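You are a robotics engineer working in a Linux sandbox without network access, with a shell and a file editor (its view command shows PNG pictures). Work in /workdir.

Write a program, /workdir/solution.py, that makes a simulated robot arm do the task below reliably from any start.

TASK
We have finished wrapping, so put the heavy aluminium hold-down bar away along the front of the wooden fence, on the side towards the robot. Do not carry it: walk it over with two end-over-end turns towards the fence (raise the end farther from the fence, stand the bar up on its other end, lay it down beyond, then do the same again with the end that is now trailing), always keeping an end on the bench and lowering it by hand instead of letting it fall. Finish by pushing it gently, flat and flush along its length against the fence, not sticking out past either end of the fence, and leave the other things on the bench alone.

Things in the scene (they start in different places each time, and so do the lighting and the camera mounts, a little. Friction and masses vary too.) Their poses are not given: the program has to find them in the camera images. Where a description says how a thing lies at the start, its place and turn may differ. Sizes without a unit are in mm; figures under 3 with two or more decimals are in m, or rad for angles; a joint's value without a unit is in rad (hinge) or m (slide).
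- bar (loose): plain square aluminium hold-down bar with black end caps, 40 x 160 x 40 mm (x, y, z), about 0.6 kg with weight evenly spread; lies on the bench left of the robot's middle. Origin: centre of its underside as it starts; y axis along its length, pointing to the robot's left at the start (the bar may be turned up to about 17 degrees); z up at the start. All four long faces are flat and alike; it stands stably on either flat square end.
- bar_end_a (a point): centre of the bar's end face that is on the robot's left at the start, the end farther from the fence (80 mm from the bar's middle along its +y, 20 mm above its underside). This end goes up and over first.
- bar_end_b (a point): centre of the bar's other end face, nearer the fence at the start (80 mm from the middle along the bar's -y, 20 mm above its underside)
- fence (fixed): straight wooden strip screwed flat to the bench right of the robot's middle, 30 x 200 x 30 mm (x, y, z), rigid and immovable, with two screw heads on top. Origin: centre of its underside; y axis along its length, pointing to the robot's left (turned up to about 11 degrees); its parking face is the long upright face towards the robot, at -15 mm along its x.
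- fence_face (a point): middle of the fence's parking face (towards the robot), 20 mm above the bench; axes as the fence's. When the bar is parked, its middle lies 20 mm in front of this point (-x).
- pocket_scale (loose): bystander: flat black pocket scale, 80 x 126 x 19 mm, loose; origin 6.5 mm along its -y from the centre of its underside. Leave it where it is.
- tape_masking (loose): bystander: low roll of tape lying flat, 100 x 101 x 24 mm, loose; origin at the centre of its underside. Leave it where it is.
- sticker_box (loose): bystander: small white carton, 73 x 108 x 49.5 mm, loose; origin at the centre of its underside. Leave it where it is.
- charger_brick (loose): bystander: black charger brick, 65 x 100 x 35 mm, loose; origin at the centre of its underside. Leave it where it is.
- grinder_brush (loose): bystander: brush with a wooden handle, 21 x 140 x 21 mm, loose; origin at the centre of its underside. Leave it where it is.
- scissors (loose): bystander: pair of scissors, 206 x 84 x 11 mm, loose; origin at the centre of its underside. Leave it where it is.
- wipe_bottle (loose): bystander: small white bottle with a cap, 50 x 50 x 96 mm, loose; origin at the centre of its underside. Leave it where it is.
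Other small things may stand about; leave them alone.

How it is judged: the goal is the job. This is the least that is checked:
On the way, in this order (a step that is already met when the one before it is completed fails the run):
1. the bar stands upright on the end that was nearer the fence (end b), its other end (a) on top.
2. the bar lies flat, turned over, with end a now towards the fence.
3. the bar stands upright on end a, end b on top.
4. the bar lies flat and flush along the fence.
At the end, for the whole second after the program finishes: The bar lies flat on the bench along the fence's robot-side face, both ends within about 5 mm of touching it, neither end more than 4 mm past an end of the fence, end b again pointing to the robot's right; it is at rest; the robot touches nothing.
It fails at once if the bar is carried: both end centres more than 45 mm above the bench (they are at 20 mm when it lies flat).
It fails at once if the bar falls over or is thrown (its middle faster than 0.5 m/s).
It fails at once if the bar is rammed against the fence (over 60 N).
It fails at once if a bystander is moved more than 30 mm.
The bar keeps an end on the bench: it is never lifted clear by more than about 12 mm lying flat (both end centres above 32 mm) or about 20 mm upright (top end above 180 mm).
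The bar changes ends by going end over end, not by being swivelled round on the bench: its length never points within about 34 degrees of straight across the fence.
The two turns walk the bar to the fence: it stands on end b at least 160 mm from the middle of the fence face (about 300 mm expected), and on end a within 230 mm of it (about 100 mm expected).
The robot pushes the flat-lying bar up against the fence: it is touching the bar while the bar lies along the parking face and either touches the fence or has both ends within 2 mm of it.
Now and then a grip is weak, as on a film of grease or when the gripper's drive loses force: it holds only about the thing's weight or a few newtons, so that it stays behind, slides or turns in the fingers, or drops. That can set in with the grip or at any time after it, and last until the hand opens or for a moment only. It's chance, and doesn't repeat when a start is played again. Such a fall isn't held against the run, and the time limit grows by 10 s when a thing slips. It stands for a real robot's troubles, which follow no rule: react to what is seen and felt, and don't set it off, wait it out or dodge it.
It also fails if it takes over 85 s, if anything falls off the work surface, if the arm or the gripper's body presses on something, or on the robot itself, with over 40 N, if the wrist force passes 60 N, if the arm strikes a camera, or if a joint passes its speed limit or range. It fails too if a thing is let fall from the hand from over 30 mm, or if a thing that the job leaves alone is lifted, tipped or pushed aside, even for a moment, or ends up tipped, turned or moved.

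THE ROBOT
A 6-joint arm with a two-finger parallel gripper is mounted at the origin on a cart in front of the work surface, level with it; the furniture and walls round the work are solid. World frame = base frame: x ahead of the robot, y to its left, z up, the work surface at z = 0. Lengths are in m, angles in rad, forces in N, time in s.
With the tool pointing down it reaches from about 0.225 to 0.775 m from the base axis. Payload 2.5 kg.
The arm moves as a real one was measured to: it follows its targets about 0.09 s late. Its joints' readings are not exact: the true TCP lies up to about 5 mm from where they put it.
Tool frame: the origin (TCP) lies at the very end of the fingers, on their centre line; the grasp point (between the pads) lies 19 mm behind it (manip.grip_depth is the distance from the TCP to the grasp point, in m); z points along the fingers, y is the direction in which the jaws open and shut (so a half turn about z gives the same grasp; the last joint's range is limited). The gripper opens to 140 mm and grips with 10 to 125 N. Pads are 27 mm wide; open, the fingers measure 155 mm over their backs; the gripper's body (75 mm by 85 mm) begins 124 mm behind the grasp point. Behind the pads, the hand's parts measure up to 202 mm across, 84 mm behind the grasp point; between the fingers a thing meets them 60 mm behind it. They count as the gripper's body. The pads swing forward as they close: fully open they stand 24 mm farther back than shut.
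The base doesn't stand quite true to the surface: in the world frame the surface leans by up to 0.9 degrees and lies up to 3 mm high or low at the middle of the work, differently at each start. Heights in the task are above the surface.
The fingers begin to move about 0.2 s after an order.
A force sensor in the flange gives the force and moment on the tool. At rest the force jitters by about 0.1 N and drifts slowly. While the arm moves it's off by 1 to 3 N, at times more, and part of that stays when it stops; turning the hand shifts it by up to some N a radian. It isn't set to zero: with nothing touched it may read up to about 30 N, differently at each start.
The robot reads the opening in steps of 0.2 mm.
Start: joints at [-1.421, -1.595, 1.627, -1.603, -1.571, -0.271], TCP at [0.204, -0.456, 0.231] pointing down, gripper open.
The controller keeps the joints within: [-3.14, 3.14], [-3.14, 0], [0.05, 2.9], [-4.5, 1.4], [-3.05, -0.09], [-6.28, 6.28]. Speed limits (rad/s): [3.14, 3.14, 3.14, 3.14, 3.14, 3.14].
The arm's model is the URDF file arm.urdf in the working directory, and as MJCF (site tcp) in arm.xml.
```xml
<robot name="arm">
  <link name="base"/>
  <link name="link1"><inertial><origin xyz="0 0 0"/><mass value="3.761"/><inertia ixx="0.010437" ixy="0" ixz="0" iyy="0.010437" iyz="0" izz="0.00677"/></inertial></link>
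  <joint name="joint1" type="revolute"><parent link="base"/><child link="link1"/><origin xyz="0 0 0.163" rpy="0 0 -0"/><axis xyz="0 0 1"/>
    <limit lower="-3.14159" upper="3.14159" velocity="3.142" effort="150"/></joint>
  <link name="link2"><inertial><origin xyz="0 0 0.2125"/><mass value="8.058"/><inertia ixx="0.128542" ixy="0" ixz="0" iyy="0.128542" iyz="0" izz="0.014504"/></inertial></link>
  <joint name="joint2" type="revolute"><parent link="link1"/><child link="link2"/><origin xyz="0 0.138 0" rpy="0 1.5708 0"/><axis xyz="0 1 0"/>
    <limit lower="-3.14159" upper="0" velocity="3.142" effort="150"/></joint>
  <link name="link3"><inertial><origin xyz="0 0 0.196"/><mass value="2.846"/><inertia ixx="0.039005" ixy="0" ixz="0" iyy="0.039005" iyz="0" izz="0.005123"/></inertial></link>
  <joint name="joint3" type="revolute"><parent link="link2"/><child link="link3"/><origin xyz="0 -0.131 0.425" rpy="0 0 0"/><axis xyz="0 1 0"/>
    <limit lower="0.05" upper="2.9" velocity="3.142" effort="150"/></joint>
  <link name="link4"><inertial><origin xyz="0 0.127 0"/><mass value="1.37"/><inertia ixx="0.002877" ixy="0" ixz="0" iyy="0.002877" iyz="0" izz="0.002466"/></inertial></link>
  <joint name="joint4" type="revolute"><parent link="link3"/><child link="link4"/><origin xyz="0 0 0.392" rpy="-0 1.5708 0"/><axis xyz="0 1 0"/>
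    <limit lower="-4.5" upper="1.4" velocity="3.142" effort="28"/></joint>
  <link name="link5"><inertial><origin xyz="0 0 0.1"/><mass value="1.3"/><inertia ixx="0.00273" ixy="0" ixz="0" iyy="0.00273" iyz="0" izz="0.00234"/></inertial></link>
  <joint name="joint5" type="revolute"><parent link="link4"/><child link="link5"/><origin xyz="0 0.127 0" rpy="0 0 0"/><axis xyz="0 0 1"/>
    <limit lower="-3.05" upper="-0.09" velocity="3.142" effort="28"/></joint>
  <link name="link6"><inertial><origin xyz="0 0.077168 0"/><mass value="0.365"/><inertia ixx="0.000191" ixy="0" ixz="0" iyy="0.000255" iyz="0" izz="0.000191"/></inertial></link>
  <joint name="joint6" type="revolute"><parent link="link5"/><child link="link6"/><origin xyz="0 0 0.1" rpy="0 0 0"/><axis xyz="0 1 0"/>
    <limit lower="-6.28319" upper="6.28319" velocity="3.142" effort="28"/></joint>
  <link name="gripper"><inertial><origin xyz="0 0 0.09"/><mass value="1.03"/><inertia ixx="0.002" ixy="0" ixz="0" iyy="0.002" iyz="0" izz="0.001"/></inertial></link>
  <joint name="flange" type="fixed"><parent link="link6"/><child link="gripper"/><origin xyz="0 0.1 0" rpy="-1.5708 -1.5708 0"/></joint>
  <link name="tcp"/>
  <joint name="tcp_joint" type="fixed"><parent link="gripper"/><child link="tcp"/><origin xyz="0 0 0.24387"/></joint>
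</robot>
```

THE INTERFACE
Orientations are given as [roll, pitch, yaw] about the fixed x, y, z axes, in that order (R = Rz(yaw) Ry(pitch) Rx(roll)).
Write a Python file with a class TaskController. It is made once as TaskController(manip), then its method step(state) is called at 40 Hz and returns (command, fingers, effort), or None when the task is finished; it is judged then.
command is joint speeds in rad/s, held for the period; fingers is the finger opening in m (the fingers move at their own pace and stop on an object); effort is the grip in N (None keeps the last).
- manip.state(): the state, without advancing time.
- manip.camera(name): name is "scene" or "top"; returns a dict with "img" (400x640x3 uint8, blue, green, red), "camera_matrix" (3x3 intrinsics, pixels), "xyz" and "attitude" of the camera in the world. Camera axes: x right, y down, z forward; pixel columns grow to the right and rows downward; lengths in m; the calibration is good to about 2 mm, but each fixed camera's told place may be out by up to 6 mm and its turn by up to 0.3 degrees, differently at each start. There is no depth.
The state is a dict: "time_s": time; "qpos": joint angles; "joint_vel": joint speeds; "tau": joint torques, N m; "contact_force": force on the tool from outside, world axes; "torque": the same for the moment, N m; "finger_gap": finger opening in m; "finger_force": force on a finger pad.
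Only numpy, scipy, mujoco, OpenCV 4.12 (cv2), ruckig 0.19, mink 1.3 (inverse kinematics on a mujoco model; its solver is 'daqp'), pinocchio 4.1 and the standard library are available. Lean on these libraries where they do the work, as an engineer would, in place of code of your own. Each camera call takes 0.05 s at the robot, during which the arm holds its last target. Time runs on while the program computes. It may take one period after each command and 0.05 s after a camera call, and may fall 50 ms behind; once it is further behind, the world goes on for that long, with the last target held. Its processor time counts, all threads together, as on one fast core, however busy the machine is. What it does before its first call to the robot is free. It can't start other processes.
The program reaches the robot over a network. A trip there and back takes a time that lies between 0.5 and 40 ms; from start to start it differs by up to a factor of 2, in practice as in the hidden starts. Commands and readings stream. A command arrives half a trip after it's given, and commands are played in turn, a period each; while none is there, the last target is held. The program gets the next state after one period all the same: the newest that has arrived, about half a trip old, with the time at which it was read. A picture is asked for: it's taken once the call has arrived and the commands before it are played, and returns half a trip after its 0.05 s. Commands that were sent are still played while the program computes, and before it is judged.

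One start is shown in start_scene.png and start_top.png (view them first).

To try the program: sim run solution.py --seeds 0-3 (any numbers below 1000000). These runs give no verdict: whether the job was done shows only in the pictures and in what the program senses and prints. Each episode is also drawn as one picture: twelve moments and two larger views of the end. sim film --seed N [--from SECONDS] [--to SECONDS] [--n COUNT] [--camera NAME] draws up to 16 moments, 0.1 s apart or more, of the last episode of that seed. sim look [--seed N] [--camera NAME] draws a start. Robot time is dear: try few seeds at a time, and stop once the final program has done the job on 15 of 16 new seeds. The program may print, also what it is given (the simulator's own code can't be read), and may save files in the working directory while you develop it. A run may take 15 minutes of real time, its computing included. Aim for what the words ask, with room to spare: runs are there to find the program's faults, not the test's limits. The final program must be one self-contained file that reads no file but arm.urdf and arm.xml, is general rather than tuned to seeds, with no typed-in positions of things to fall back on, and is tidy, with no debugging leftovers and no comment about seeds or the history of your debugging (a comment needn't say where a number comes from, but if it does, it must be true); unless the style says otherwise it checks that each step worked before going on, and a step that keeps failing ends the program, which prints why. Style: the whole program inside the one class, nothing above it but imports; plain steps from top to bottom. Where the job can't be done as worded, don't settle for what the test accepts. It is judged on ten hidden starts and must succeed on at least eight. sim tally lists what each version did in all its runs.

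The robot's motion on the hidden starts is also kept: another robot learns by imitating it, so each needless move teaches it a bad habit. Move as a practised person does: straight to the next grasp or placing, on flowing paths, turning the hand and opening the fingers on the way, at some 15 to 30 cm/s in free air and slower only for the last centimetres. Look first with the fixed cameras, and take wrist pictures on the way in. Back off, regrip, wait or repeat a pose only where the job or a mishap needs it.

View /workdir/start_scene.png

View /workdir/start_top.png

```bash
cd /workdir; ls -la; cat arm.xml; sim --help; nproc; python -V
```

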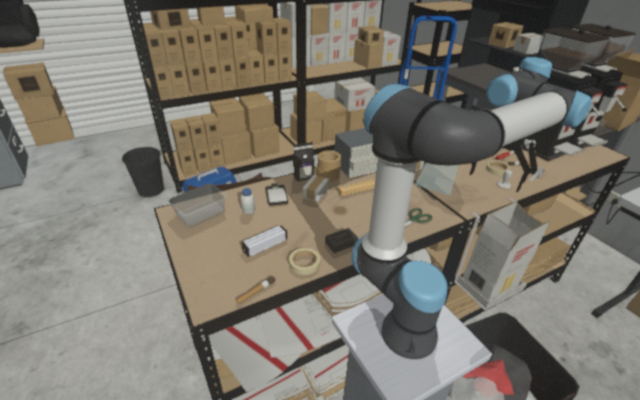

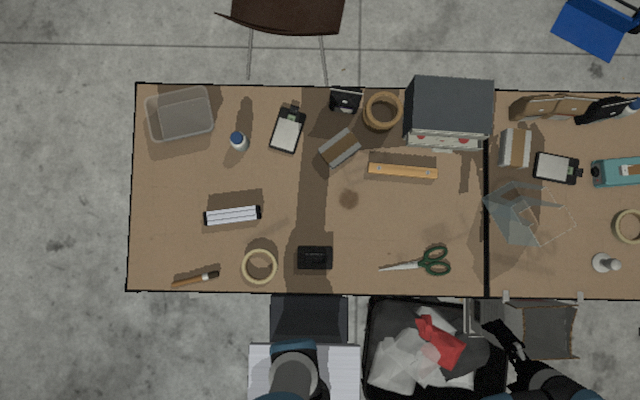

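```text
total 756
drwxr-xr-x  3 agent agent   4096 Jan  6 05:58 .
drwxr-xr-x 23 root  root    4096 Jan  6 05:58 ..
-rw-r--r--  1 agent agent   2854 Jan  1  1970 arm.urdf
-rw-r--r--  1 agent agent   1910 Jan  1  1970 arm.xml
drwxr-xr-x  2 agent agent   4096 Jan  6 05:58 pics
-rw-r--r--  1 agent agent 357995 Jan  1  1970 start_scene.png
-rw-r--r--  1 agent agent 389458 Jan  1  1970 start_top.png
<mujoco model="arm">
  <compiler angle="radian" eulerseq="XYZ"/>
  <worldbody>
    <body name="link1" pos="0 0 0.163" euler="0 0 -0">
      <joint name="joint1" axis="0 0 1" range="-3.14159 3.14159" armature="2.92"/>
      <inertial pos="0 0 0" mass="3.761" fullinertia="0.010437 0.010437 0.00677 0 0 0"/>
      <body name="link2" pos="0 0.138 0" euler="0 1.5708 0">
        <joint name="joint2" axis="0 1 0" range="-3.14159 0" armature="2.93"/>
        <inertial pos="0 0 0.2125" mass="8.058" fullinertia="0.128542 0.128542 0.014504 0 0 0"/>
        <body name="link3" pos="0 -0.131 0.425" euler="0 0 0">
          <joint name="joint3" axis="0 1 0" range="0.05 2.9" armature="2.59"/>
          <inertial pos="0 0 0.196" mass="2.846" fullinertia="0.039005 0.039005 0.005123 0 0 0"/>
          <body name="link4" pos="0 0 0.392" euler="-0 1.5708 0">
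            <joint name="joint4" axis="0 1 0" range="-4.5 1.4" armature="0.304"/>
            <inertial pos="0 0.127 0" mass="1.37" fullinertia="0.002877 0.002877 0.002466 0 0 0"/>
            <body name="link5" pos="0 0.127 0" euler="0 0 0">
              <joint name="joint5" axis="0 0 1" range="-3.05 -0.09" armature="0.299"/>
              <inertial pos="0 0 0.1" mass="1.3" fullinertia="0.00273 0.00273 0.00234 0 0 0"/>
              <body name="link6" pos="0 0 0.1" euler="0 0 0">
                <joint name="joint6" axis="0 1 0" range="-6.28319 6.28319" armature="0.292"/>
                <inertial pos="0 0.077168 0" mass="0.365" fullinertia="0.000191 0.000255 0.000191 0 0 0"/>
                <body name="gripper" pos="0 0.1 0" euler="-1.5708 -1.5708 0">
                  <inertial pos="0 0 0.090" mass="1.03" diaginertia="0.002 0.002 0.001"/>
                  <site name="tcp" pos="0 0 0.24387"/>
                </body>
              </body>
            </body>
          </body>
        </body>
      </body>
    </body>
  </worldbody>
</mujoco>usage: sim [-h] {run,look,film,tally} ...

positional arguments:
  {run,look,film,tally}

options:
  -h, --help            show this help message and exit
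4
Python 3.13.15
```

```bash
cd /workdir; for c in run look film tally; do sim $c --help; done; ls pics; cat arm.urdf | head -5; sim look --seed 1 --camera top; ls pics
```

```text
usage: sim run [-h] [--seeds SEEDS] [--film] program

positional arguments:
  program

options:
  -h, --help     show this help message and exit
  --seeds SEEDS
  --film
usage: sim look [-h] [--seed SEED] [--camera CAMERA]

options:
  -h, --help       show this help message and exit
  --seed SEED
  --camera CAMERA
usage: sim film [-h] [--seed SEED] [--from START] [--to STOP] [--n N]
                [--camera CAMERA]

options:
  -h, --help       show this help message and exit
  --seed SEED
  --from START
  --to STOP
  --n N
  --camera CAMERA
usage: sim tally [-h] [program]

positional arguments:
  program

options:
  -h, --help  show this help message and exit
<robot name="arm">
  <link name="base"/>
  <link name="link1"><inertial><origin xyz="0 0 0"/><mass value="3.761"/><inertia ixx="0.010437" ixy="0" ixz="0" iyy="0.010437" iyz="0" izz="0.00677"/></inertial></link>
  <joint name="joint1" type="revolute"><parent link="base"/><child link="link1"/><origin xyz="0 0 0.163" rpy="0 0 -0"/><axis xyz="0 0 1"/>
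    <limit lower="-3.14159" upper="3.14159" velocity="3.142" effort="150"/></joint>
picture: /workdir/pics/look_1.png
look_1.png
```

```bash
cd /workdir; mkdir -p data; cat > cap.py <<'E'
import numpy as np, pickle, os, cv2, time
class TaskController:
    def __init__(s, manip):
        s.m=manip
    def step(s, st):
        d={n:s.m.camera(n) for n in ('top','scene')}
        d['top2']=s.m.camera('top')
        d['st']=st
        k=len([f for f in os.listdir('/workdir/data') if f.endswith('.pkl')])
        pickle.dump(d,open(f'/workdir/data/c{k:02d}.pkl','wb'))
        print(k,{n:(np.round(d[n]['xyz'],3),np.round(d[n]['attitude'],3),d[n]['camera_matrix'].round(1).tolist()) for n in ('top','scene')})
        if k==0: print(st, s.m.grip_depth, dir(s.m))
        return None
E
time sim run cap.py --seeds 0-11; ls data pics
```

View /workdir/pics/look_1.png

```text
seed 0: ran (1.46 s)
  peaks (forces smoothed over 0.04 s; joint_speed as a share of its limit): {'wrist_N': 0.04, 'joint_speed': 0.0}
  printed:
    2 {'top': (array([ 0.488, -0.019,  1.361]), array([-3.076,  0.007, -1.568]), [[464.9, 0.0, 317.0], [0.0, 464.9, 192.8], [0.0, 0.0, 1.0]]), 'scene': (array([-0.438,  0.527,  0.888]), array([-2.212,  0.03 , -2.121]), [[380.8, 0.0, 319.2], [0.0, 380.8, 206.1], [0.0, 0.0, 1.0]])}
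seed 1: ran (1.46 s)
  peaks (forces smoothed over 0.04 s; joint_speed as a share of its limit): {'wrist_N': 0.02, 'joint_speed': 0.0}
  printed:
    0 {'top': (array([ 0.504, -0.017,  1.355]), array([-3.113, -0.007, -1.59 ]), [[464.9, 0.0, 317.0], [0.0, 464.9, 192.8], [0.0, 0.0, 1.0]]), 'scene': (array([-0.411,  0.554,  0.895]), array([-2.214e+00, -2.000e-03, -2.084e+00]), [[380.8, 0.0, 319.2], [0.0, 380.8, 206.1], [0.0, 0.0, 1.0]])}
    {'time_s': 0.0, 'qpos': array([-1.421304, -1.5945  ,  1.6272  , -1.6035  , -1.5708  , -0.271296]), 'joint_vel': array([-1.43181356e-04,  2.01010207e-05, -6.78040337e-04,  5.87611862e-04,
            1.02808677e-03,  7.27778355e-04]), 'tau': array([  0.33537842, -22.45400305, -23.65578049,  -2.68645991,
             0.0770347 ,   0.05692562]), 'contact_force': array([  2.65785471, -17.57958091,  -7.89185638]), 'torque': array([0.04604497, 0.00605217, 0.0125305 ]), 'finger_force': 0.0, 'finger_gap': 0.13994399999999999} 0.0188 ['PlanningError', '__class__', '__delattr__', '__dict__', '__dir__', '__doc__', '__eq__', '__format__', '__ge__', '__getattribute__', '__getstate__', '__gt__', '__hash__', '__init__', '__init_subclass__', '__le__', '__lt__', '__module__', '__ne__', '__new__', '__reduce__', '__reduce_ex__', '__repr__', '__setattr__', '__sizeof__', '__str__', '__subclasshook__', '__weakref__', 'camera', 'grip_depth', 'state']
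seed 2: ran (1.46 s)
  peaks (forces smoothed over 0.04 s; joint_speed as a share of its limit): {'wrist_N': 0.02, 'joint_speed': 0.0}
  printed:
    1 {'top': (array([ 0.47 , -0.04 ,  1.382]), array([-3.076,  0.015, -1.6  ]), [[464.9, 0.0, 317.0], [0.0, 464.9, 192.8], [0.0, 0.0, 1.0]]), 'scene': (array([-0.445,  0.525,  0.892]), array([-2.211,  0.01 , -2.091]), [[380.8, 0.0, 319.2], [0.0, 380.8, 206.1], [0.0, 0.0, 1.0]])}
seed 3: ran (1.46 s)
  peaks (forces smoothed over 0.04 s; joint_speed as a share of its limit): {'wrist_N': 0.03, 'joint_speed': 0.0}
  printed:
    3 {'top': (array([ 0.468, -0.032,  1.374]), array([-3.078,  0.008, -1.583]), [[464.9, 0.0, 317.0], [0.0, 464.9, 192.8], [0.0, 0.0, 1.0]]), 'scene': (array([-0.447,  0.542,  0.879]), array([-2.193, -0.009, -2.069]), [[380.8, 0.0, 319.2], [0.0, 380.8, 206.1], [0.0, 0.0, 1.0]])}
seed 4: ran (1.46 s)
  peaks (forces smoothed over 0.04 s; joint_speed as a share of its limit): {'wrist_N': 0.02, 'joint_speed': 0.0}
  printed:
    4 {'top': (array([ 0.501, -0.017,  1.354]), array([-3.082, -0.009, -1.604]), [[464.9, 0.0, 317.0], [0.0, 464.9, 192.8], [0.0, 0.0, 1.0]]), 'scene': (array([-0.419,  0.559,  0.915]), array([-2.222, -0.013, -2.095]), [[380.8, 0.0, 319.2], [0.0, 380.8, 206.1], [0.0, 0.0, 1.0]])}
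seed 5: ran (1.46 s)
  peaks (forces smoothed over 0.04 s; joint_speed as a share of its limit): {'wrist_N': 0.02, 'joint_speed': 0.0}
  printed:
    5 {'top': (array([ 0.464, -0.038,  1.38 ]), array([-3.068,  0.01 , -1.591]), [[464.9, 0.0, 317.0], [0.0, 464.9, 192.8], [0.0, 0.0, 1.0]]), 'scene': (array([-0.431,  0.551,  0.889]), array([-2.188,  0.021, -2.091]), [[380.8, 0.0, 319.2], [0.0, 380.8, 206.1], [0.0, 0.0, 1.0]])}
seed 6: ran (1.46 s)
  peaks (forces smoothed over 0.04 s; joint_speed as a share of its limit): {'wrist_N': 0.02, 'joint_speed': 0.0}
  printed:
    7 {'top': (array([ 0.486, -0.042,  1.385]), array([-3.092,  0.006, -1.547]), [[464.9, 0.0, 317.0], [0.0, 464.9, 192.8], [0.0, 0.0, 1.0]]), 'scene': (array([-0.411,  0.56 ,  0.921]), array([-2.213,  0.015, -2.11 ]), [[380.8, 0.0, 319.2], [0.0, 380.8, 206.1], [0.0, 0.0, 1.0]])}
seed 7: ran (1.46 s)
  peaks (forces smoothed over 0.04 s; joint_speed as a share of its limit): {'wrist_N': 0.02, 'joint_speed': 0.0}
  printed:
    6 {'top': (array([ 0.479, -0.026,  1.352]), array([-3.087, -0.014, -1.587]), [[464.9, 0.0, 317.0], [0.0, 464.9, 192.8], [0.0, 0.0, 1.0]]), 'scene': (array([-0.459,  0.53 ,  0.879]), array([-2.177,  0.025, -2.096]), [[380.8, 0.0, 319.2], [0.0, 380.8, 206.1], [0.0, 0.0, 1.0]])}
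seed 8: ran (1.46 s)
  peaks (forces smoothed over 0.04 s; joint_speed as a share of its limit): {'wrist_N': 0.04, 'joint_speed': 0.0}
  printed:
    8 {'top': (array([ 0.47 , -0.012,  1.373]), array([-3.069, -0.014, -1.6  ]), [[464.9, 0.0, 317.0], [0.0, 464.9, 192.8], [0.0, 0.0, 1.0]]), 'scene': (array([-0.449,  0.555,  0.905]), array([-2.188, -0.017, -2.073]), [[380.8, 0.0, 319.2], [0.0, 380.8, 206.1], [0.0, 0.0, 1.0]])}
seed 9: ran (1.46 s)
  peaks (forces smoothed over 0.04 s; joint_speed as a share of its limit): {'wrist_N': 0.02, 'joint_speed': 0.0}
  printed:
    9 {'top': (array([ 0.475, -0.017,  1.378]), array([-3.075,  0.008, -1.561]), [[464.9, 0.0, 317.0], [0.0, 464.9, 192.8], [0.0, 0.0, 1.0]]), 'scene': (array([-0.433,  0.571,  0.888]), array([-2.19 , -0.003, -2.129]), [[380.8, 0.0, 319.2], [0.0, 380.8, 206.1], [0.0, 0.0, 1.0]])}
seed 10: ran (1.46 s)
  peaks (forces smoothed over 0.04 s; joint_speed as a share of its limit): {'wrist_N': 0.04, 'joint_speed': 0.0}
  printed:
    10 {'top': (array([ 0.491, -0.032,  1.387]), array([-3.093, -0.007, -1.6  ]), [[464.9, 0.0, 317.0], [0.0, 464.9, 192.8], [0.0, 0.0, 1.0]]), 'scene': (array([-0.443,  0.551,  0.895]), array([-2.202, -0.021, -2.072]), [[380.8, 0.0, 319.2], [0.0, 380.8, 206.1], [0.0, 0.0, 1.0]])}
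seed 11: ran (1.46 s)
  peaks (forces smoothed over 0.04 s; joint_speed as a share of its limit): {'wrist_N': 0.03, 'joint_speed': 0.0}
  printed:
    11 {'top': (array([ 0.457, -0.015,  1.349]), array([-3.052, -0.005, -1.561]), [[464.9, 0.0, 317.0], [0.0, 464.9, 192.8], [0.0, 0.0, 1.0]]), 'scene': (array([-0.456,  0.563,  0.89 ]), array([-2.202, -0.021, -2.07 ]), [[380.8, 0.0, 319.2], [0.0, 380.8, 206.1], [0.0, 0.0, 1.0]])}
12 run
data:
c00.pkl
c01.pkl
c02.pkl
c03.pkl
c04.pkl
c05.pkl
c06.pkl
c07.pkl
c08.pkl
c09.pkl
c10.pkl
c11.pkl

pics:
look_1.png

real	0m28.523s
user	0m0.039s
sys	0m0.004s
```

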